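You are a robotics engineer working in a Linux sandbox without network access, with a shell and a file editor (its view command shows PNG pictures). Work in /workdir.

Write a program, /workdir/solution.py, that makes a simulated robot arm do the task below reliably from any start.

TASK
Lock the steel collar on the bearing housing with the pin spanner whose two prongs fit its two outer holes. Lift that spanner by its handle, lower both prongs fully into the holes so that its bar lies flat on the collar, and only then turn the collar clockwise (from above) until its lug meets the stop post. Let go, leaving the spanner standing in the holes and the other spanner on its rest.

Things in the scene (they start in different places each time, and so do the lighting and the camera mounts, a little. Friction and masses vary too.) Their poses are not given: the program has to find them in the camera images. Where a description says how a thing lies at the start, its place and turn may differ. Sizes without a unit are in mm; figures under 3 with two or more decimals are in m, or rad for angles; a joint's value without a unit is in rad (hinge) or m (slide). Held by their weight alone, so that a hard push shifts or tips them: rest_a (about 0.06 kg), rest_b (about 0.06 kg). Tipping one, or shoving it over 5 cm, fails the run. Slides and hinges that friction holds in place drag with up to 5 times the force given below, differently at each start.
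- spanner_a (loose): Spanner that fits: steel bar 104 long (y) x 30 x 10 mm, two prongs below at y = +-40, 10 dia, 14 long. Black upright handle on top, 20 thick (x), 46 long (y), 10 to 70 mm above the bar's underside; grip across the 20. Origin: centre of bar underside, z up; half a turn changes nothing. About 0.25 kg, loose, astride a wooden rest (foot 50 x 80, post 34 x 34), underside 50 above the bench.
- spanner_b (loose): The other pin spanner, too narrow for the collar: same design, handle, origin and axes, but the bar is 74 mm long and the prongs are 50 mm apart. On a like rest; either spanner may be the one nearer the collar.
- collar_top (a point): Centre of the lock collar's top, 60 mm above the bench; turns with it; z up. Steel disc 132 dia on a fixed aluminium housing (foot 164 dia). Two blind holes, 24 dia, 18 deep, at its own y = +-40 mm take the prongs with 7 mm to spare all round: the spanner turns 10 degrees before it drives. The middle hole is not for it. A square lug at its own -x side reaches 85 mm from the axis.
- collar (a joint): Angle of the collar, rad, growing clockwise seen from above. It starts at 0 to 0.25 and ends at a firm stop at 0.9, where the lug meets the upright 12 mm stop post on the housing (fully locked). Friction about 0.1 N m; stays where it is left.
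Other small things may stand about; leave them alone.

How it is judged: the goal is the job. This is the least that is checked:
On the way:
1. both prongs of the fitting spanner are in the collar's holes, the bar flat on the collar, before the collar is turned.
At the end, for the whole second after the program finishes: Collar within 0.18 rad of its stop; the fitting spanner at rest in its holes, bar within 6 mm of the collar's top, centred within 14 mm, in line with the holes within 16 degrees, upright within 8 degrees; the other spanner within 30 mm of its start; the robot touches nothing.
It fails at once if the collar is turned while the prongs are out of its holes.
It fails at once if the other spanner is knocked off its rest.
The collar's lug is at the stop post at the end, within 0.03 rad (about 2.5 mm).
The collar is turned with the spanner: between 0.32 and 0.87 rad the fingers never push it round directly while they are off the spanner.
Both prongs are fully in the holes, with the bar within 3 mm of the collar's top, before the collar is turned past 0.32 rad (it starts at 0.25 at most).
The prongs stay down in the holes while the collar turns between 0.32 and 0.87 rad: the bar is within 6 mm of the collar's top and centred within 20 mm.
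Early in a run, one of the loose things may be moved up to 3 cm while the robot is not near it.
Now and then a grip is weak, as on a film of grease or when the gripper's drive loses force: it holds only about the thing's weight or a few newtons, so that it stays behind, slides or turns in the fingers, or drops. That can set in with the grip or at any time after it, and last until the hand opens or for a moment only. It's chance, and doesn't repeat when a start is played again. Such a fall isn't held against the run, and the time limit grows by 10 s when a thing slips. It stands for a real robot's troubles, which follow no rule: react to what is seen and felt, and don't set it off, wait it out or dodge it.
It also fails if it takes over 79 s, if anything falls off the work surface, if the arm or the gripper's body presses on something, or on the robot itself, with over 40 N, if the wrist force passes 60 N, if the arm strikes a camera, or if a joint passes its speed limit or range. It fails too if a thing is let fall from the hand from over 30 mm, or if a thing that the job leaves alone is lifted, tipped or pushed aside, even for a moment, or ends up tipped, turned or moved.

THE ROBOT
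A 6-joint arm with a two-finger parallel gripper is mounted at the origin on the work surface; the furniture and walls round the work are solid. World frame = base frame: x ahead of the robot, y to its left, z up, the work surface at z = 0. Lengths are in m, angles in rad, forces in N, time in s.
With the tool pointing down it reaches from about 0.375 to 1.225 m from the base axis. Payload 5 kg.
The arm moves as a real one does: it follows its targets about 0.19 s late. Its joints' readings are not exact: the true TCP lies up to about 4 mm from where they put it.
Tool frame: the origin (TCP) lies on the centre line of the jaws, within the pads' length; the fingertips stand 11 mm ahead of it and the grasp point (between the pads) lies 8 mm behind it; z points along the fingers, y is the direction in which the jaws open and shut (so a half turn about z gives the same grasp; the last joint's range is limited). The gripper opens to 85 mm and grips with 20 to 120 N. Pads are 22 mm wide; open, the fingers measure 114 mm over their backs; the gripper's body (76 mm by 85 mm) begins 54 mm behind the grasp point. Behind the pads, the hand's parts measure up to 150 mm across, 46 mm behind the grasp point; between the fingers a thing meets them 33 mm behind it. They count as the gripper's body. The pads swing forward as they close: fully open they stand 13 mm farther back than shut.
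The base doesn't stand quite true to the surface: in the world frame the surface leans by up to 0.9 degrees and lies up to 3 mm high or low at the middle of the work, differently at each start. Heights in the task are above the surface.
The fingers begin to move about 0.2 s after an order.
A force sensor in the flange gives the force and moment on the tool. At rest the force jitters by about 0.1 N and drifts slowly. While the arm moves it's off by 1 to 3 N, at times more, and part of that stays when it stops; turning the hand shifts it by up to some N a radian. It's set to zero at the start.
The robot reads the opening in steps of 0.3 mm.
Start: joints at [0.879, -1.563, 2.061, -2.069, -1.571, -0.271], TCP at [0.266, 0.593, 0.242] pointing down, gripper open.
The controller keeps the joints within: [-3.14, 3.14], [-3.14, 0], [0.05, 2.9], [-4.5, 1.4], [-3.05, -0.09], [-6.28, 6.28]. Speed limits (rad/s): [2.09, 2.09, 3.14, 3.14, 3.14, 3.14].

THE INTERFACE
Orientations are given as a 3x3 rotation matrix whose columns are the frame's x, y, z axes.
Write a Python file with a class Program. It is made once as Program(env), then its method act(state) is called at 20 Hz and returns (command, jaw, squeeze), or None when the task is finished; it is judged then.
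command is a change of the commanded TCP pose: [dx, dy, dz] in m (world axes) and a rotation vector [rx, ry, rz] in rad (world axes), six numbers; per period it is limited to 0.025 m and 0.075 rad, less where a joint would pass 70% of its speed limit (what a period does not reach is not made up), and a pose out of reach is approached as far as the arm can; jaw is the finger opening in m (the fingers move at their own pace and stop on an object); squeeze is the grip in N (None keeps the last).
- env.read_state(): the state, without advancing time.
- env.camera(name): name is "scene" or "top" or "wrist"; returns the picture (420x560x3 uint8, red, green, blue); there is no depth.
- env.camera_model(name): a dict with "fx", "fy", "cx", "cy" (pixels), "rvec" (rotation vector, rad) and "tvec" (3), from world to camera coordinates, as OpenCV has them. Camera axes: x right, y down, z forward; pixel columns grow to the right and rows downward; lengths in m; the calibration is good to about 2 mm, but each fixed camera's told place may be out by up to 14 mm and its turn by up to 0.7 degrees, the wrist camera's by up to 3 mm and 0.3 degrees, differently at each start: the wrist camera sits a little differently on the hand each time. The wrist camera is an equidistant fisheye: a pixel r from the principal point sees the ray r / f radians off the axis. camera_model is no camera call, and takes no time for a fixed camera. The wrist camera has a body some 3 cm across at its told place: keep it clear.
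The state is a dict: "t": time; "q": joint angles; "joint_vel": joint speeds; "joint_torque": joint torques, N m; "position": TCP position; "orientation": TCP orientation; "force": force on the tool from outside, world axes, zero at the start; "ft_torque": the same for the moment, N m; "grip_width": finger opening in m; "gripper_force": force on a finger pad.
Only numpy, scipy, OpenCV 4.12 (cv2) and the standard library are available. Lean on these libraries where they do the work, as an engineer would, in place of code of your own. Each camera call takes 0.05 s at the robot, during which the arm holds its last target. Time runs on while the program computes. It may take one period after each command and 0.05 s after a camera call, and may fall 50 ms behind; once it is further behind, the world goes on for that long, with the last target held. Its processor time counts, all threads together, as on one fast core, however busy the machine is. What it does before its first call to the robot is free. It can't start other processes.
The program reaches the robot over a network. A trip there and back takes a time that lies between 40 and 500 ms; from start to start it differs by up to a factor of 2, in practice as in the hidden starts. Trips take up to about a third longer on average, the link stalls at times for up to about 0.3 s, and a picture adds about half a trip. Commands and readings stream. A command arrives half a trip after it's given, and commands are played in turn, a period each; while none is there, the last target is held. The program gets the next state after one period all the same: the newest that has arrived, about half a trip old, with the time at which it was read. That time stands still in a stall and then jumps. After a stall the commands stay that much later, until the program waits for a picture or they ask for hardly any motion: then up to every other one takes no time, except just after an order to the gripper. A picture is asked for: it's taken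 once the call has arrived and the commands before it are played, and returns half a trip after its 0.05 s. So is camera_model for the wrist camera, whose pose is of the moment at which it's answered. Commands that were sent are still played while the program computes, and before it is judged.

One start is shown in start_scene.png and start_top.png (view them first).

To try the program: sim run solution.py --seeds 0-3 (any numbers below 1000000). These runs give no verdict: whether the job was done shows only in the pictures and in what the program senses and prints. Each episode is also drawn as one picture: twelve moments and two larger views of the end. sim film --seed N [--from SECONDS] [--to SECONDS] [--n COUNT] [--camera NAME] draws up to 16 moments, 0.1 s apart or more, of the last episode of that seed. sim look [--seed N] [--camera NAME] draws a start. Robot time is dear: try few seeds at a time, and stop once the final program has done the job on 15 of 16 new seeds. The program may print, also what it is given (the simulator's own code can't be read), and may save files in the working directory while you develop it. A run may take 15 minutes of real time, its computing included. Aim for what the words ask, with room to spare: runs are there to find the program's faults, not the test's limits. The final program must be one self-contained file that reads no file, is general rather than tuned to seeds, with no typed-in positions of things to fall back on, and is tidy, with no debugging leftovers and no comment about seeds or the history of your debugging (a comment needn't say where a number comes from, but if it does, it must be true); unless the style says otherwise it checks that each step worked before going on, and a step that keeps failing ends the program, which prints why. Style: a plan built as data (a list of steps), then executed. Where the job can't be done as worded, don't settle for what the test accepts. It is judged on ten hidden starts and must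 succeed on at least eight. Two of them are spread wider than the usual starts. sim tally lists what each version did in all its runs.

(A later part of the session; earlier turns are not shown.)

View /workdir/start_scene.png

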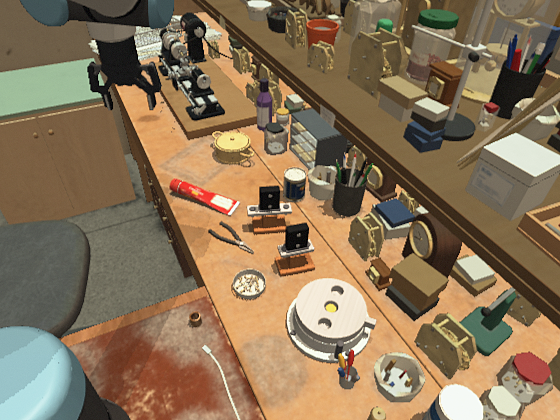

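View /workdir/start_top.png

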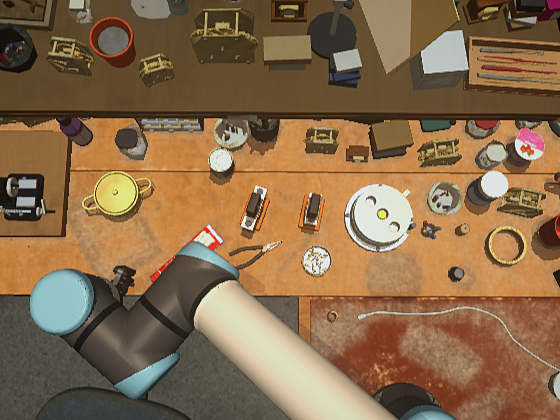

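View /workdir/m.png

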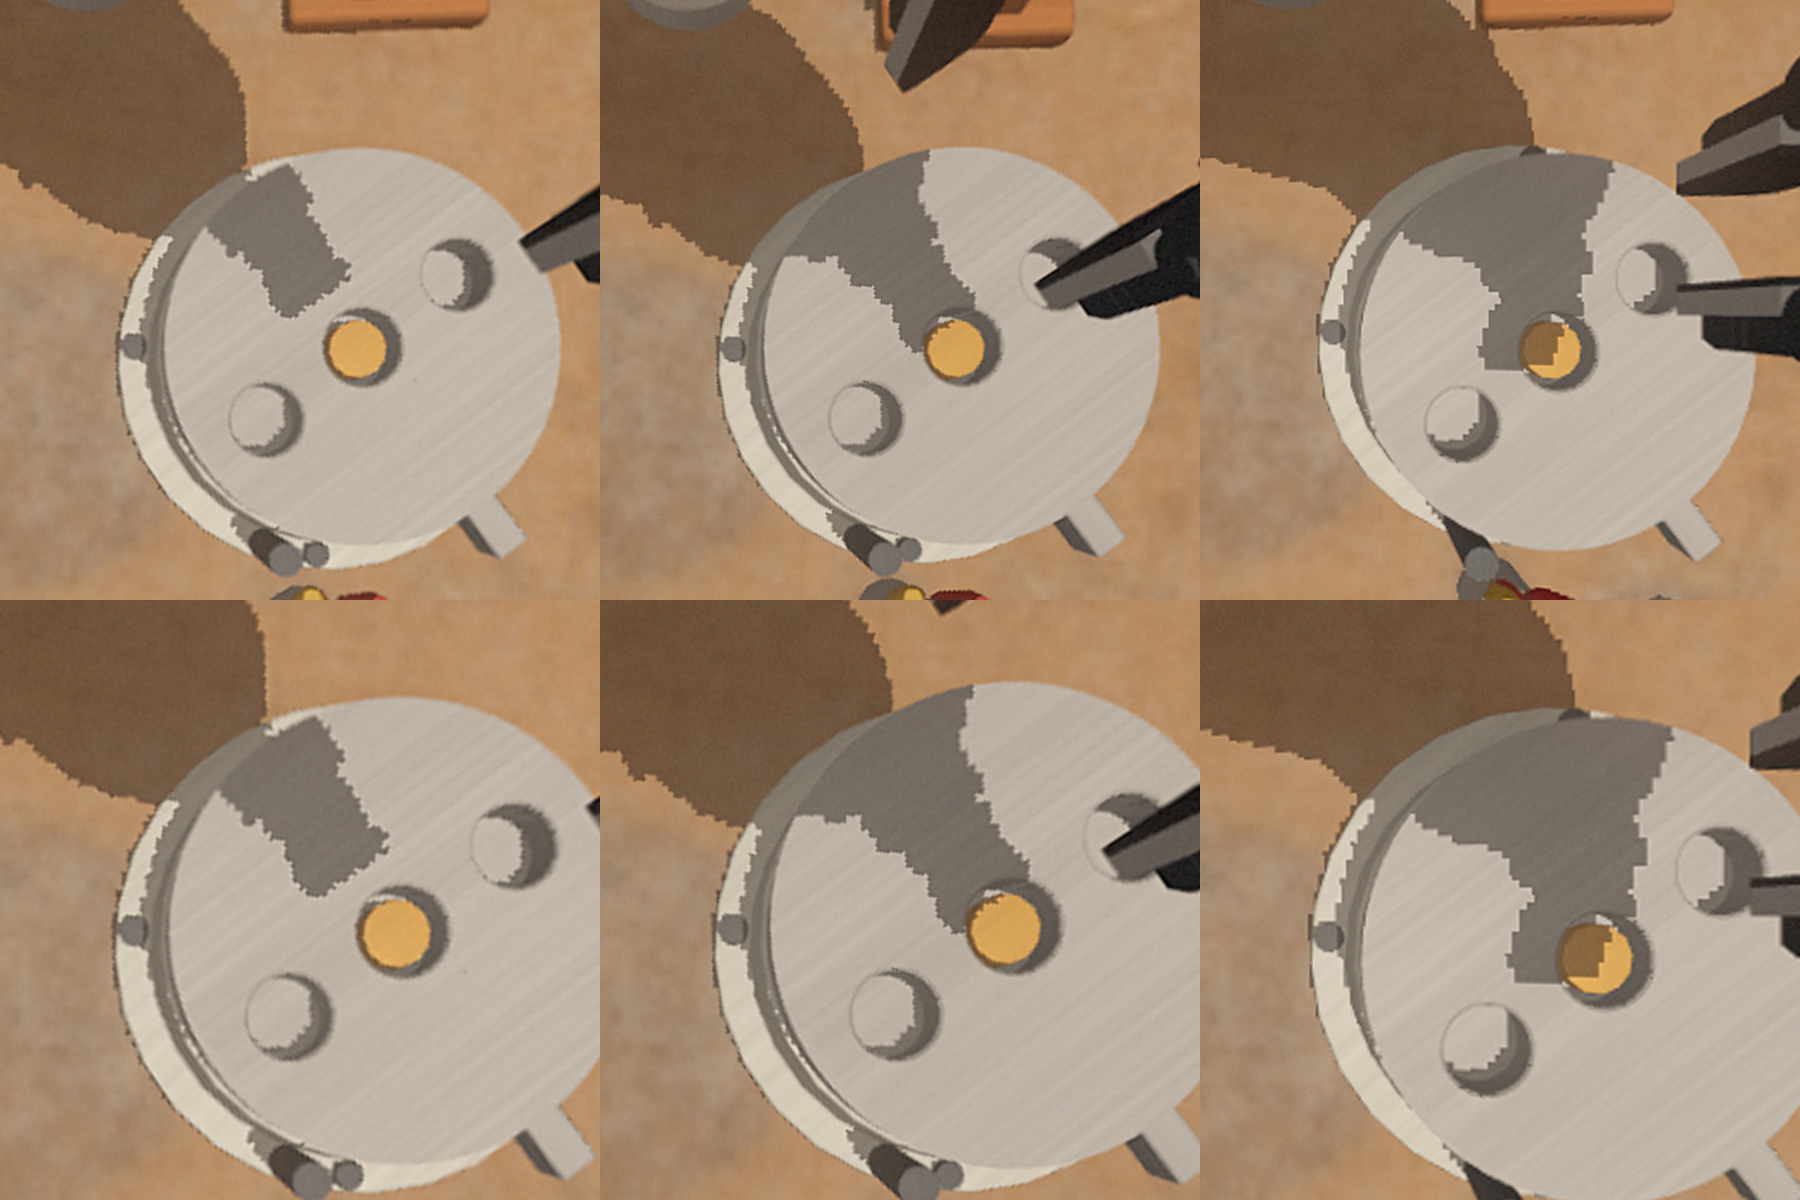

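```bash
cd /workdir; cat > vis.py <<'E'
"""Lock the bearing housing's collar with the pin spanner that fits it.

The top camera finds the things roughly, the wrist camera fits their outlines
exactly, and the wrist sensor feels the collar's top and the stop.  The job is
the list PLAN at the end of the file; Program executes it.
Lengths are in m, angles in rad, forces in N.
"""
from collections import Counter, namedtuple

import cv2
import numpy as np
from scipy.ndimage import maximum_filter
from scipy.optimize import least_squares
from scipy.spatial.transform import Rotation
from scipy.special import expit

cv2.setNumThreads(1)

# ---------------------------------------------------------------- the things
Spanner = namedtuple("Spanner", "half_length prong")
FITTING, NARROW = Spanner(0.052, 0.040), Spanner(0.037, 0.025)
BAR_HALF_WIDTH, BAR_TOP = 0.015, 0.010
HANDLE_HALF, HANDLE_TOP, HANDLE_ROUND = (0.010, 0.023), 0.070, 0.003
PRONG_LENGTH, PRONG_HEAD = 0.014, 0.0075
REST_HEIGHT = 0.050
COLLAR_HEIGHT, COLLAR_RADIUS = 0.060, 0.066
HOLE_RADIUS, MIDDLE_RADIUS = 0.012, 0.013
LUG_REACH, LUG_HALF_WIDTH, LUG_TOP = 0.085, 0.005, -0.002
POST_CIRCLE, POST_RADIUS, POST_TOP, POST_AHEAD = 0.077, 0.006, -0.002, 0.144
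BOLT_CIRCLE, BOLT_RADIUS, BOLT_TOP = 0.076, 0.0045, -0.047
TRAVEL, START_MAX = 0.9, 0.25
FREE_PLAY = np.radians(10)
BENCH = ((0.24, 0.60), (-0.35, 0.75))   # x and y span of the bench in front of the shelf
X, Y, Z = np.eye(3)


# ------------------------------------------------------------------ geometry
def turn(vector):
    return cv2.Rodrigues(np.asarray(vector, float))[0]


def wrap(angle, period=2 * np.pi):
    return (angle + period / 2) % period - period / 2


def unit(v):
    return v / np.maximum(np.linalg.norm(v, axis=-1, keepdims=True), 1e-12)


class Pose:
    """A frame: rotation matrix R and origin p."""

    def __init__(self, R, p):
        self.R, self.p = np.array(R, float), np.array(p, float)

    @staticmethod
    def upright(p, yaw):
        return Pose(turn(yaw * Z), p)

    def __call__(self, points):
        return points @ self.R.T + self.p

    def __matmul__(self, other):
        return Pose(self.R @ other.R, self(other.p))

    def inv(self):
        return Pose(self.R.T, -self.R.T @ self.p)

    def moved(self, shift=(0, 0, 0), spin=(0, 0, 0)):
        """Shifted, and turned about its own origin, along the parent's axes."""
        return Pose(turn(spin) @ self.R, self.p + shift)

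    def to(self, other):
        """The shift and spin that lead to the other pose."""
        return other.p - self.p, Rotation.from_matrix(other.R @ self.R.T).as_rotvec()

    @property
    def yaw(self):
        return np.arctan2(self.R[1, 0], self.R[0, 0])

    @property
    def tilt(self):
        return np.arccos(min(1.0, abs(self.R[2, 2])))


def corners(xs, ys, zs):
    return np.array([(x, y, z) for x in xs for y in ys for z in zs])


def camera_pose(model):
    return Pose(turn(model["rvec"]), np.ravel(model["tvec"])).inv()


# ------------------------------------------------------------------ pictures
def sample(image, uv):
    """The image's values at pixel positions of any shape; zero outside it."""
    flat = np.asarray(uv, np.float32).reshape(len(uv), -1, 2)
    return cv2.remap(image, flat, None, cv2.INTER_LINEAR).reshape(uv.shape[:-1] + image.shape[2:])


def fill(image, uv, value):
    hull = cv2.convexHull(np.round(uv * 8).astype(np.int32))
    cv2.fillConvexPoly(image, hull, value, shift=3)


class View:
    """A picture, the camera that took it, and maps of the colours that matter."""

    def __init__(self, image, model, pose, fisheye=False):
        self.pose, self.fisheye = pose, fisheye
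        self.focal = np.array([model["fx"], model["fy"]])
        self.centre = np.array([model["cx"], model["cy"]])
        rgb = cv2.GaussianBlur(image.astype(np.float32), (0, 0), 0.7)
        light = rgb.mean(axis=2)
        warmth = np.log((rgb[..., 0] + 12) / (rgb[..., 2] + 12))
        wood = warmth > 0.3
        level = float(np.percentile(light[wood], 70))
        tint = warmth - float(np.median(warmth[wood]))
        self.black = expit((0.45 - light / level) / 0.04) * expit((0.05 - tint) / 0.05)
        self.steel = expit((-0.24 - tint) / 0.04) * (1 - self.black)
        self.tone = np.dstack([np.sqrt(light / level), 0.6 * warmth * (1 - self.black)])
        self.clear = np.ones(light.shape, np.float32)

    def project(self, points):
        q = (points - self.pose.p) @ self.pose.R
        if self.fisheye:
            r = np.maximum(np.hypot(q[..., 0], q[..., 1]), 1e-9)
            scale = np.arctan2(r, q[..., 2]) / r
        else:
            scale = 1 / q[..., 2]
        return q[..., :2] * scale[..., None] * self.focal + self.centre

    def hide(self, points):
        """Ignore what lies behind the convex hull of the points."""
        fill(self.clear, self.project(points), 0)

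    def hide_hand(self, tool, width):
        tip = 0.013 - 0.013 * (width / 0.085) ** 2
        for side in (-1, 1):
            inner, outer = side * (width / 2 - 0.003), side * (width / 2 + 0.018)
            self.hide(tool(corners((-0.014, 0.014), (inner, outer), (-0.06, tip))))
            self.hide(tool(np.vstack([
                corners((-0.018, 0.018), (inner, outer + side * 0.012), (tip - 0.038,)),
                corners((-0.022, 0.022), (side * 0.005, side * 0.075), (-0.085,))])))
        self.hide(tool(corners((-0.03, 0.036), (-0.04, 0.04), (-0.11, -0.066))))

    def plan(self, area, height, step):
        """Grid points over the area at one height, and where they lie in the picture."""
        gx, gy = np.meshgrid(*(np.arange(lo, hi, step) for lo, hi in area), indexing="ij")
        points = np.dstack([gx, gy, np.full_like(gx, height)])
        return points, self.project(points)


# ------------------------------------------------------------------ outlines
# An outline is an array of rows: point, tangent (both in the thing's frame), weight.
def line(a, b, weight=1.0, step=0.003):
    a, b = np.asarray(a, float), np.asarray(b, float)
    n = max(2, int(np.linalg.norm(b - a) / step))
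    s = (np.arange(n)[:, None] + 0.5) / n
    return np.hstack([a + s * (b - a), np.tile(np.r_[unit(b - a), weight], (n, 1))])


def circle(centre, radius, count, weight=1.0):
    a = np.arange(count) * 2 * np.pi / count
    c, s, o = np.cos(a), np.sin(a), np.zeros(count)
    return np.hstack([centre + radius * np.c_[c, s, o], np.c_[-s, c, o, o + weight]])


def box_outline(eye, low, high, rounding):
    """The silhouette of a box with rounded edges."""
    low, high = np.add(low, rounding), np.subtract(high, rounding)
    parts = []
    for k in range(3):
        i, j = (k + 1) % 3, (k + 2) % 3
        for si, sj in ((-1, -1), (-1, 1), (1, -1), (1, 1)):
            a = low.copy()
            a[i], a[j] = (high if si > 0 else low)[i], (high if sj > 0 else low)[j]
            if (si * (eye[i] - a[i]) > 0) == (sj * (eye[j] - a[j]) > 0):
                continue
            b = a.copy()
            b[k] = high[k]
            out = unit(np.cross(b - a, eye - a))
            out *= rounding * np.sign(si * out[i] + sj * out[j])
            parts.append(line(a + out, b + out))
    return np.vstack(parts)


def unhidden(outline, eye, low, high):
    """The part of an outline whose lines of sight miss the box."""
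    points = outline[:, :3]
    rays = eye - points + 1e-12
    a, b = (low - points) / rays, (high - points) / rays
    enter, leave = np.minimum(a, b).max(axis=1), np.maximum(a, b).min(axis=1)
    return outline[(enter > leave) | (leave < 0.01)]


def spanner_boxes(kind):
    """Lower and upper corners of the bar, and of the handle."""
    return (np.array([(-BAR_HALF_WIDTH, -kind.half_length, 0), (BAR_HALF_WIDTH, kind.half_length, BAR_TOP)]),
            np.array([(-HANDLE_HALF[0], -HANDLE_HALF[1], BAR_TOP), (*HANDLE_HALF, HANDLE_TOP)]))


def spanner_outline(kind):
    bar, handle = spanner_boxes(kind)

    def outline(eye):
        steel = [box_outline(eye, *bar, 0.0015)]
        if eye[2] > 0.05:
            steel += [circle((0, y, BAR_TOP + 0.001), PRONG_HEAD, 20) for y in (-kind.prong, kind.prong)]
        return np.vstack([unhidden(np.vstack(steel), eye, *handle),
                          unhidden(box_outline(eye, *handle, HANDLE_ROUND), eye, *bar)])
    return outline


RIM = circle((0, 0, 0), COLLAR_RADIUS, 90)
MIDDLE = circle((0, 0, 0), MIDDLE_RADIUS, 24)
HOLES = np.vstack([circle((0, y, 0), HOLE_RADIUS, 28) for y in (-FITTING.prong, FITTING.prong)])
LUG = np.vstack(
    [line((-COLLAR_RADIUS - 0.002, y, LUG_TOP), (-LUG_REACH, y, LUG_TOP), step=0.0015)
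     for y in (-LUG_HALF_WIDTH, LUG_HALF_WIDTH)]
    + [line((-LUG_REACH, -LUG_HALF_WIDTH, LUG_TOP), (-LUG_REACH, LUG_HALF_WIDTH, LUG_TOP), step=0.0015)])


def stop_outline(eye):
    """The stop post and the housing's bolts, in the frame that the collar has when locked."""
    def at(radius, angle, z):
        return np.array([-radius * np.cos(angle), -radius * np.sin(angle), z])

    post = at(POST_CIRCLE, -POST_AHEAD, POST_TOP)
    side = POST_RADIUS * unit(np.cross(Z, eye - post))
    parts = [circle(post, POST_RADIUS, 24)]
    parts += [line(post + s, post + s - 0.045 * Z, step=0.004) for s in (side, -side)]
    parts += [circle(at(BOLT_CIRCLE, TRAVEL + np.pi / 4 + k * np.pi / 2, BOLT_TOP), BOLT_RADIUS, 12)
              for k in range(4)]
    outline = np.vstack(parts)
    points = outline[:, :3]
    on_top = points + (eye - points) * (-points[:, 2:] / (eye[2] - points[:, 2:]))
    return outline[np.hypot(on_top[:, 0], on_top[:, 1]) > COLLAR_RADIUS + 0.001]


# ------------------------------------------------------------- model fitting
Fit = namedtuple("Fit", "pose support")


def edge_profiles(view, pose, outline, offsets):
    """Edge strength (0 to 1) across each visible outline point, at the offsets in pixels."""
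    points = outline[:, :3]
    uv = view.project(pose(points))
    seen = sample(view.clear, uv) > 0.99
    points, uv = points[seen], uv[seen]
    if len(points) < 8:
        raise Failed("the thing is out of sight")
    along = unit(view.project(pose(points + 1e-4 * outline[seen, 3:6])) - uv)
    normal = np.c_[-along[:, 1], along[:, 0]]
    at = uv[:, None] + offsets[:, None] * normal[:, None]
    step = np.linalg.norm(sample(view.tone, at + 0.7 * normal[:, None])
                          - sample(view.tone, at - 0.7 * normal[:, None]), axis=-1)
    return points, uv, normal, step / (step + 0.04) * sample(view.clear, at)


def support(view, pose, outline):
    """How well the picture's edges back the outline: about 0.2 by chance, over 0.5 if it is there."""
    return float(edge_profiles(view, pose, outline, np.array([-0.5, 0.5]))[3].max(axis=1).mean())


def refine(view, start, outline_from, shift_sd, spin_sd, reaches=(5, 3, 2, 1.5), axes=np.eye(3)):
    """Pull the outline onto the picture's edges.

    The pose may leave the start by about the given deviations along and about the axes.
    """
    spread = np.r_[shift_sd, spin_sd]

    def posed(x):
        return start.moved(axes @ (x * spread)[:3], axes @ (x * spread)[3:])

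    x = np.zeros(6)
    for reach in reaches:
        offsets = np.arange(-2 * reach, 2 * reach + 0.1, 0.25)
        outline = outline_from(posed(x).inv()(view.pose.p))
        points, uv, normal, strength = edge_profiles(view, posed(x), outline, offsets)
        peaks = strength * (strength >= maximum_filter(strength, (1, 7)))
        peaks[:, [0, -1]] = 0
        merit = peaks * np.exp(-0.5 * (offsets / reach) ** 2)
        found = uv + offsets[merit.argmax(axis=1), None] * normal
        weight = np.sqrt(np.clip(merit.max(axis=1) - 0.2, 0, None))

        def residuals(x):
            miss = ((view.project(posed(x)(points)) - found) * normal).sum(axis=1)
            return np.r_[weight * reach / 3 * np.arcsinh(miss * 3 / reach), x]

        x = least_squares(residuals, x, method="lm", xtol=1e-3, ftol=1e-3, max_nfev=40).x
    return Fit(posed(x), support(view, posed(x), outline_from(posed(x).inv()(view.pose.p))))


def best_yaw(view, centre, outline_from, yaws):
    poses = [Pose.upright(centre, yaw) for yaw in yaws]
    return max(poses, key=lambda pose: support(view, pose, outline_from(pose.inv()(view.pose.p))))


def around(point, reach):
    return [(c - reach, c + reach) for c in point[:2]]


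def find_collar(view, area):
    """The collar with its holes uncovered: a steel disc with a warm-coloured middle."""
    step = 0.002
    grid, uv = view.plan(area, COLLAR_HEIGHT, step)
    r = np.hypot(*np.mgrid[-45:46, -45:46]) * step
    disc, middle, outside = (r > 0.018) & (r < COLLAR_RADIUS), r < 0.008, (r > 0.080) & (r < 0.090)
    kernel = disc / disc.sum() - 0.4 * middle / middle.sum() - 0.5 * outside / outside.sum()
    score = cv2.filter2D(sample(view.steel, uv), -1, kernel, borderType=cv2.BORDER_CONSTANT)
    pose = Pose.upright(grid.reshape(-1, 3)[score.argmax()], 0)
    depth = 0.004 if view.fisheye else 1e-4
    pose = refine(view, pose, lambda eye: np.vstack([RIM, MIDDLE]), (0.01, 0.01, depth), (1e-4,) * 3).pose
    marks = np.vstack([HOLES, LUG])
    pose = best_yaw(view, pose.p, lambda eye: marks, np.arange(0, 2 * np.pi, 0.03))
    whole = np.vstack([RIM, MIDDLE, marks])
    return refine(view, pose, lambda eye: whole, (0.01, 0.01, depth), (1e-4, 1e-4, 0.1), (2, 1.5, 1.5))


def find_stop(view, collar, nearest, farthest):
    """The pose that the collar has when locked, between the given turns from its present one."""
    pose = best_yaw(view, collar.p, stop_outline, collar.yaw - np.arange(nearest, farthest, 0.012))
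    return refine(view, pose, stop_outline, (1e-4,) * 3, (1e-4, 1e-4, 0.05), (1.5, 1.5))


def match_spanner(view, kind, pose, reach):
    """Slide the spanner's black and steel patches over the picture; return the score and the pose."""
    bar, handle = (view.project(pose(corners(*box.T))) for box in spanner_boxes(kind))
    jacobian = (view.project(pose.p + 0.03 * Z + 0.001 * np.array([X, Y]))
                - view.project(pose.p + 0.03 * Z)).T / 0.001
    scale = np.sqrt(abs(np.linalg.det(jacobian)))
    stride = max(1.0, scale * 0.002)
    slide, rim = int(reach * scale / stride), 3
    low = np.vstack([bar, handle]).min(axis=0) - rim * stride
    w, h = ((np.vstack([bar, handle]).max(axis=0) - low) / stride).astype(int) + rim + 1
    label = np.zeros((h, w), np.uint8)
    fill(label, (bar - low) / stride, 1)
    fill(label, (handle - low) / stride, 2)
    halo = (cv2.dilate(label, np.ones((2 * rim + 1,) * 2)) > 0) & (label == 0)
    uv = low + stride * np.dstack(np.meshgrid(np.arange(-slide, w + slide), np.arange(-slide, h + slide)))
    clear = sample(view.clear, uv)
    score = 0
    for colour, value in ((view.black, 2), (view.steel, 1)):
        part = label == value
        template = part / max(part.sum(), 1) - halo / halo.sum()
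        score = score + cv2.matchTemplate(sample(colour, uv) * clear, template.astype(np.float32), cv2.TM_CCORR)
    _, best, _, at = cv2.minMaxLoc(score / 2)
    return best, pose.moved(np.r_[np.linalg.solve(jacobian, (np.array(at) - slide) * stride), 0])


def dark_spots(view, area, height, count):
    """The places in the area that look most like a black handle at that height."""
    step = 0.003
    grid, uv = view.plan(area, height, step)
    black = sample(view.black * view.clear, uv)
    score = cv2.GaussianBlur(black, (0, 0), 0.008 / step) - cv2.GaussianBlur(black, (0, 0), 0.03 / step)
    peaks = (score == maximum_filter(score, 13)) & (score > 0.2)
    return grid[peaks][np.argsort(-score[peaks])[:count]]


def find_standing(view, spot, height, kind):
    """The best match for an upright spanner near the spot, with its bar at that height."""
    start = np.r_[spot[:2], height]
    _, pose = max((match_spanner(view, kind, Pose.upright(start, yaw), 0.016)
                   for yaw in np.arange(0, np.pi, np.pi / 15)), key=lambda m: m[0])
    return max((match_spanner(view, kind, pose.moved(spin=d * Z), 0.005)
                for d in (-0.14, -0.07, 0, 0.07, 0.14)), key=lambda m: m[0])


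class Failed(Exception):
    """A step did not work."""
E
cat > tv.py <<'E'
from vis import *
import pickle,time,glob
np.set_printoptions(precision=4,suppress=True)
def draw(img,v,pose,of,col=(0,255,0),k=3):
    o=of(pose.inv()(v.pose.p));uv=v.project(pose(o[:,:3]))
    for u in uv: cv2.circle(img,tuple(np.round((u+.5)*k-.5).astype(int)),1,col,-1)
def big(im,v,k=3):
    im=im[...,::-1].copy(); im[v.clear<.5,0]=150
    return cv2.resize(im,None,fx=k,fy=k,interpolation=cv2.INTER_CUBIC)
if __name__=='__main__':
  o=pickle.load(open('d/p0.pkl','rb'));m=o['top'][1]
  for f in ['start_top.png']+[f'pics/look_{i}.png' for i in range(1,7)]:
    im=cv2.imread(f)[...,::-1];t=time.time();v=View(im,m,camera_pose(m));c=find_collar(v,BENCH)
    print(f,c.pose.p,c.pose.yaw,c.support,time.time()-t)
    for s in dark_spots(v,BENCH,.1,8):
        r=[find_standing(v,s,.05,k) for k in (FITTING,NARROW)]
        print('   ',s,[(round(a,2),round(p.yaw,2)) for a,p in r])
    print(time.time()-t)
  o,l=pickle.load(open('d/p1.pkl','rb'));out=[]
  for i,(im,m,st) in enumerate(o):
    t=time.time();v=View(im,m,camera_pose(m),True);v.hide_hand(Pose(st['orientation'],st['position']),st['grip_width']);B=big(im,v)
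    if i>=3 or i==0:
        c=find_collar(v,around([.44,.05],.15));s=find_stop(v,c.pose,.6,.95)
        print(i,c.pose.p,c.pose.yaw,c.support,s.pose.yaw,s.support,time.time()-t)
        draw(B,v,c.pose,lambda e:np.vstack([RIM,MIDDLE,HOLES,LUG]));draw(B,v,s.pose,stop_outline,(0,0,255))
    if i<3:
      for s in dark_spots(v,around([.47,.27],.14),.1,4):
        for k in (FITTING,NARROW):
            t=time.time();a,p=find_standing(v,s,.05,k);f=refine(v,p,spanner_outline(k),(.01,.01,.003),(.005,.005,.1))
            print(i,s,k,round(a,2),f.pose.p,round(f.pose.yaw,3),round(f.support,2),time.time()-t)
            if f.support>.55: draw(B,v,f.pose,spanner_outline(k),(0,255,0) if k==FITTING else (255,255,0))
    out.append(B[200:1100,400:1300])
  cv2.imwrite('m.png',np.vstack([np.hstack([out[0],out[2]]),np.hstack([out[3],out[7]])]))
E
python3 tv.py
```

View /workdir/m.png

```text
start_top.png [0.4252 0.0573 0.06  ] 2.2688578558592276 0.7825763821601868 0.07258200645446777
    [0.597 0.319 0.1  ] [(0.34, np.float64(2.93)), (0.28, np.float64(2.93))]
    [0.279 0.682 0.1  ] [(0.27, np.float64(2.65)), (0.22, np.float64(2.3))]
    [0.294 0.619 0.1  ] [(0.25, np.float64(1.82)), (0.24, np.float64(1.75))]
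    [0.24  0.583 0.1  ] [(0.29, np.float64(2.93)), (0.26, np.float64(3.0))]
    [ 0.477 -0.14   0.1  ] [(0.22, np.float64(0.63)), (0.2, np.float64(2.86))]
    [0.519 0.4   0.1  ] [(0.13, np.float64(2.51)), (0.05, np.float64(2.37))]
    [ 0.528 -0.239  0.1  ] [(0.24, np.float64(2.65)), (0.23, np.float64(2.51))]
    [0.597 0.631 0.1  ] [(0.32, np.float64(2.58)), (0.39, np.float64(1.95))]
0.35468006134033203
pics/look_1.png [0.4444 0.0511 0.06  ] 2.222279438561978 0.7873749136924744 0.0646512508392334
    [0.468 0.211 0.1  ] [(0.58, np.float64(1.54)), (0.74, np.float64(1.61))]
    [0.48  0.319 0.1  ] [(0.81, np.float64(1.12)), (0.7, np.float64(1.12))]
    [0.315 0.631 0.1  ] [(0.33, np.float64(1.81)), (0.28, np.float64(1.81))]
    [0.291 0.7   0.1  ] [(0.26, np.float64(2.65)), (0.32, np.float64(2.37))]
    [0.303 0.421 0.1  ] [(0.29, np.float64(1.19)), (0.33, np.float64(0.63))]
    [0.24  0.592 0.1  ] [(0.31, np.float64(2.72)), (0.25, np.float64(2.72))]
    [0.597 0.076 0.1  ] [(0.26, np.float64(0.14)), (0.26, np.float64(0.14))]
    [ 0.318 -0.086  0.1  ] [(0.14, np.float64(0.42)), (0.14, np.float64(0.07))]
0.3235950469970703
pics/look_2.png [0.422  0.1559 0.06  ] 1.674136350233724 0.7626041173934937 0.06496810913085938
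    [0.477 0.385 0.1  ] [(0.79, np.float64(0.91)), (0.66, np.float64(0.84))]
    [0.474 0.283 0.1  ] [(0.56, np.float64(1.33)), (0.67, np.float64(1.26))]
    [0.321 0.424 0.1  ] [(0.35, np.float64(1.26)), (0.33, np.float64(0.49))]
    [0.3   0.691 0.1  ] [(0.23, np.float64(0.63)), (0.21, np.float64(2.16))]
    [0.318 0.616 0.1  ] [(0.26, np.float64(1.33)), (0.2, np.float64(1.19))]
    [0.543 0.397 0.1  ] [(0.29, np.float64(2.44)), (0.18, np.float64(0.14))]
    [0.24  0.205 0.1  ] [(0.26, np.float64(1.54)), (0.24, np.float64(0.98))]
    [0.597 0.049 0.1  ] [(0.28, np.float64(0.21)), (0.28, np.float64(0.21))]
0.3339965343475342
pics/look_3.png [0.4603 0.1102 0.06  ] 1.8726064042296264 0.670798122882843 0.06336522102355957
    [0.303 0.679 0.1  ] [(0.22, np.float64(1.75)), (0.26, np.float64(2.16))]
    [0.318 0.358 0.1  ] [(0.31, np.float64(0.7)), (0.25, np.float64(1.26))]
    [0.321 0.421 0.1  ] [(0.31, np.float64(1.33)), (0.27, np.float64(0.56))]
    [ 0.513 -0.149  0.1  ] [(0.22, np.float64(2.86)), (0.22, np.float64(2.79))]
    [0.315 0.619 0.1  ] [(0.32, np.float64(1.26)), (0.28, np.float64(1.19))]
    [0.543 0.394 0.1  ] [(0.15, np.float64(2.72)), (0.12, np.float64(0.35))]
    [0.24  0.484 0.1  ] [(0.23, np.float64(2.16)), (0.2, np.float64(1.95))]
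    [0.285 0.331 0.1  ] [(0.23, np.float64(3.0)), (0.24, np.float64(1.54))]
0.3333425521850586
pics/look_4.png [0.4577 0.155  0.06  ] 1.5338704432352877 0.7788131237030029 0.06299805641174316
    [0.597 0.334 0.1  ] [(0.35, np.float64(2.93)), (0.29, np.float64(2.93))]
    [0.303 0.181 0.1  ] [(0.63, np.float64(1.54)), (0.79, np.float64(1.54))]
    [0.459 0.313 0.1  ] [(0.78, np.float64(1.4)), (0.65, np.float64(1.47))]
    [0.582 0.649 0.1  ] [(0.43, np.float64(2.58)), (0.52, np.float64(1.33))]
    [ 0.486 -0.137  0.1  ] [(0.27, np.float64(0.7)), (0.26, np.float64(2.86))]
    [0.279 0.628 0.1  ] [(0.3, np.float64(1.88)), (0.27, np.float64(1.81))]
    [0.267 0.424 0.1  ] [(0.35, np.float64(1.26)), (0.37, np.float64(0.49))]
    [ 0.561 -0.227  0.1  ] [(0.26, np.float64(2.72)), (0.25, np.float64(2.58))]
0.33330750465393066
pics/look_5.png [0.3912 0.0498 0.06  ] 1.8175546177613582 0.8100311756134033 0.06438994407653809
    [0.498 0.514 0.1  ] [(0.57, np.float64(1.33)), (0.73, np.float64(1.26))]
    [0.597 0.628 0.1  ] [(0.43, np.float64(2.58)), (0.5, np.float64(1.61))]
    [0.516 0.322 0.1  ] [(0.78, np.float64(0.84)), (0.68, np.float64(0.84))]
    [ 0.483 -0.137  0.1  ] [(0.32, np.float64(2.86)), (0.3, np.float64(2.86))]
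    [ 0.564 -0.227  0.1  ] [(0.27, np.float64(2.86)), (0.26, np.float64(2.58))]
    [0.309 0.43  0.1  ] [(0.35, np.float64(1.33)), (0.35, np.float64(0.49))]
    [ 0.306 -0.305  0.1  ] [(0.09, np.float64(2.79)), (0.09, np.float64(0.56))]
    [0.297 0.688 0.1  ] [(0.2, np.float64(0.84)), (0.16, np.float64(0.21))]
0.3423600196838379
pics/look_6.png [0.4276 0.0498 0.06  ] 1.863621392636862 0.7803290486335754 0.06528449058532715
    [ 0.297 -0.305  0.1  ] [(0.12, np.float64(1.54)), (0.13, np.float64(1.61))]
    [0.312 0.7   0.1  ] [(0.25, np.float64(2.58)), (0.21, np.float64(2.37))]
    [0.33  0.628 0.1  ] [(0.25, np.float64(1.68)), (0.23, np.float64(1.68))]
    [0.315 0.43  0.1  ] [(0.29, np.float64(2.16)), (0.31, np.float64(0.49))]
    [0.468 0.385 0.1  ] [(0.43, np.float64(1.95)), (0.58, np.float64(1.95))]
    [0.24  0.505 0.1  ] [(0.26, np.float64(2.44)), (0.21, np.float64(2.02))]
    [0.468 0.274 0.1  ] [(0.62, np.float64(1.26)), (0.5, np.float64(1.26))]
    [0.549 0.403 0.1  ] [(0.22, np.float64(1.75)), (0.16, np.float64(1.68))]
0.34750962257385254
0 [0.46   0.029  0.0624] 2.2249079310166078 0.7645009160041809 1.39022269801523 0.7928124070167542 0.09077167510986328
0 [0.474 0.19  0.1  ] Spanner(half_length=0.052, prong=0.04) 0.55 [0.4868 0.1867 0.0469] 1.626 0.68 0.03622317314147949
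0 [0.474 0.19  0.1  ] Spanner(half_length=0.037, prong=0.025) 0.69 [0.4862 0.1869 0.0474] 1.626 0.82 0.03227496147155762
0 [0.492 0.295 0.1  ] Spanner(half_length=0.052, prong=0.04) 0.75 [0.5055 0.2936 0.0472] 1.089 0.82 0.03612709045410156
0 [0.492 0.295 0.1  ] Spanner(half_length=0.037, prong=0.025) 0.68 [0.5057 0.2936 0.0469] 1.097 0.74 0.03365802764892578
0 [0.516 0.289 0.1  ] Spanner(half_length=0.052, prong=0.04) 0.76 [0.5055 0.2936 0.0472] 1.089 0.82 0.03534722328186035
0 [0.516 0.289 0.1  ] Spanner(half_length=0.037, prong=0.025) 0.68 [0.5057 0.2936 0.0469] 1.098 0.74 0.03383898735046387
0 [0.534 0.364 0.1  ] Spanner(half_length=0.052, prong=0.04) 0.04 [0.5536 0.375  0.0501] 2.154 0.23 0.03624773025512695
0 [0.534 0.364 0.1  ] Spanner(half_length=0.037, prong=0.025) 0.05 [0.5555 0.3771 0.0502] 2.269 0.26 0.03545117378234863
1 [0.489 0.301 0.1  ] Spanner(half_length=0.052, prong=0.04) 0.64 [0.5025 0.2931 0.0497] 1.089 0.82 0.036453962326049805
1 [0.489 0.301 0.1  ] Spanner(half_length=0.037, prong=0.025) 0.66 [0.4912 0.2991 0.0499] 1.087 0.75 0.03458285331726074
1 [0.456 0.208 0.1  ] Spanner(half_length=0.052, prong=0.04) 0.14 [0.4622 0.2216 0.0496] 3.12 0.37 0.03929758071899414
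1 [0.456 0.208 0.1  ] Spanner(half_length=0.037, prong=0.025) 0.17 [0.4756 0.2039 0.0497] 2.651 0.6 0.03455996513366699
2 [0.483 0.304 0.1  ] Spanner(half_length=0.052, prong=0.04) 0.55 [0.5025 0.2931 0.0494] 1.089 0.82 0.03739666938781738
2 [0.483 0.304 0.1  ] Spanner(half_length=0.037, prong=0.025) 0.58 [0.4914 0.299  0.0495] 1.089 0.72 0.034542083740234375
2 [0.453 0.211 0.1  ] Spanner(half_length=0.052, prong=0.04) 0.12 [0.4606 0.2236 0.0513] 0.015 0.4 0.0405125617980957
2 [0.453 0.211 0.1  ] Spanner(half_length=0.037, prong=0.025) 0.12 [0.4655 0.207  0.0504] 3.073 0.43 0.03838157653808594
2 [0.528 0.385 0.1  ] Spanner(half_length=0.052, prong=0.04) 0.1 [0.5586 0.3965 0.05  ] 2.262 0.33 0.03795766830444336
2 [0.528 0.385 0.1  ] Spanner(half_length=0.037, prong=0.025) 0.1 [0.5586 0.3971 0.05  ] 2.359 0.37 0.034331321716308594
3 [0.4606 0.0294 0.0608] 2.219232403034963 0.6955039501190186 1.3903125868918789 0.7006856799125671 0.08360695838928223
4 [0.4604 0.0298 0.0606] 2.2231855806525163 0.698619544506073 1.3968823177199936 0.6367924213409424 0.08835816383361816
5 [0.4522 0.029  0.0574] 2.3662034924288298 0.42557644844055176 1.4642668736684115 0.6508545875549316 0.08163189888000488
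6 [0.4542 0.0316 0.0536] 2.0764768911620073 0.508529782295227 1.479451476904799 0.5838423371315002 0.07930183410644531
7 [0.459  0.0279 0.0606] 2.217928811797507 0.6785419583320618 1.3951588284705947 0.6893253326416016 0.0817410945892334
```

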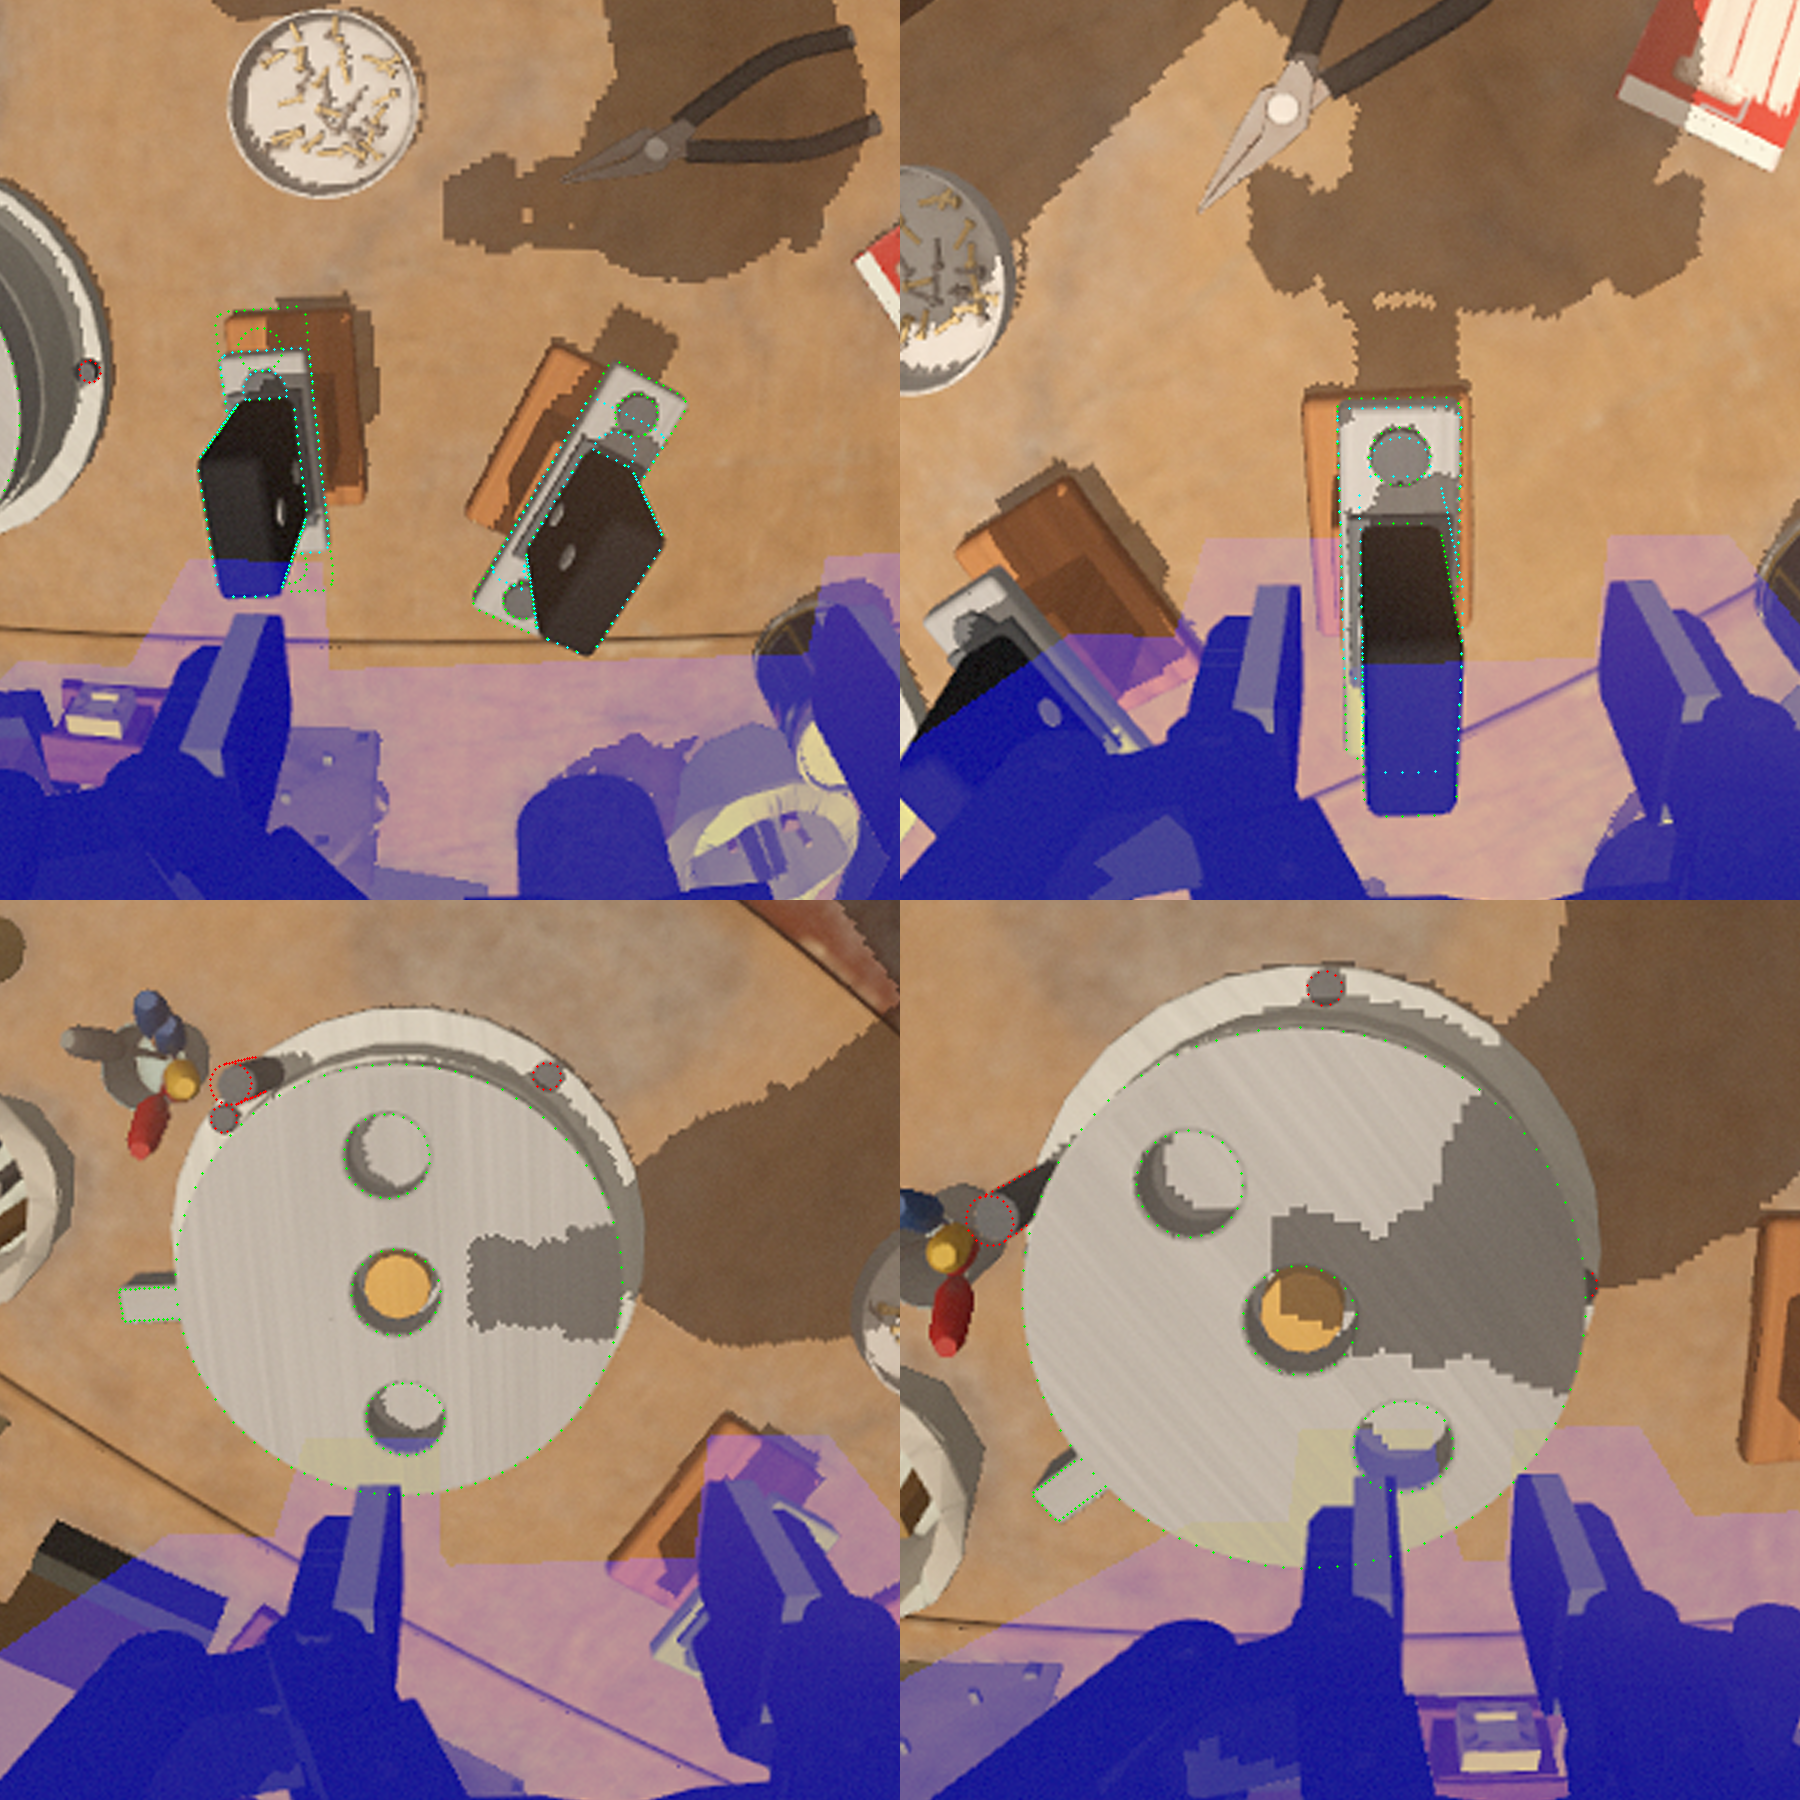

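```bash
cd /workdir; for s in 7 8 9 10 11 12 13 14 15 16; do sim look --seed $s --camera top; done >/dev/null; cat > t2.py <<'E'
from vis import *
import pickle
o=pickle.load(open('d/p0.pkl','rb'));m=o['top'][1];rows=[]
for f in ['start_top.png']+[f'pics/look_{i}.png' for i in [1,3,6]+list(range(9,19))]:
    im=cv2.imread(f);v=View(im[...,::-1],m,camera_pose(m))
    s=np.s_[140:300,150:450]
    rows.append(np.hstack([im[s],(np.dstack([v.steel,v.steel,v.black])[s]*255).astype('u1')]))
a=np.hstack([np.vstack(rows[:7]),np.vstack(rows[7:])])
cv2.imwrite('m.png',cv2.resize(a,None,fx=1.6,fy=1.6,interpolation=cv2.INTER_CUBIC))
print(cv2.imread('start_top.png')[200:215:3,308:320:2,::-1])
E
python3 t2.py
```

View /workdir/m.png

```text
[[[204 199 182]
  [ 51  33  20]
  [100  82  65]
  [ 95  76  60]
  [ 97  79  62]
  [ 99  81  65]]

 [[144 144 134]
  [ 77  64  50]
  [ 98  79  64]
  [ 97  78  62]
  [ 99  79  63]
  [ 76  59  45]]

 [[125 106  97]
  [ 60  41  28]
  [100  82  68]
  [ 96  79  64]
  [ 98  80  65]
  [ 52  36  25]]

 [[ 61  43  32]
  [ 95  78  62]
  [101  81  64]
  [ 97  81  65]
  [ 96  79  63]
  [ 67  53  45]]

 [[ 55  35  21]
  [ 89  71  56]
  [ 90  72  56]
  [ 99  81  65]
  [103  85  70]
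  [197 198 182]]]
```

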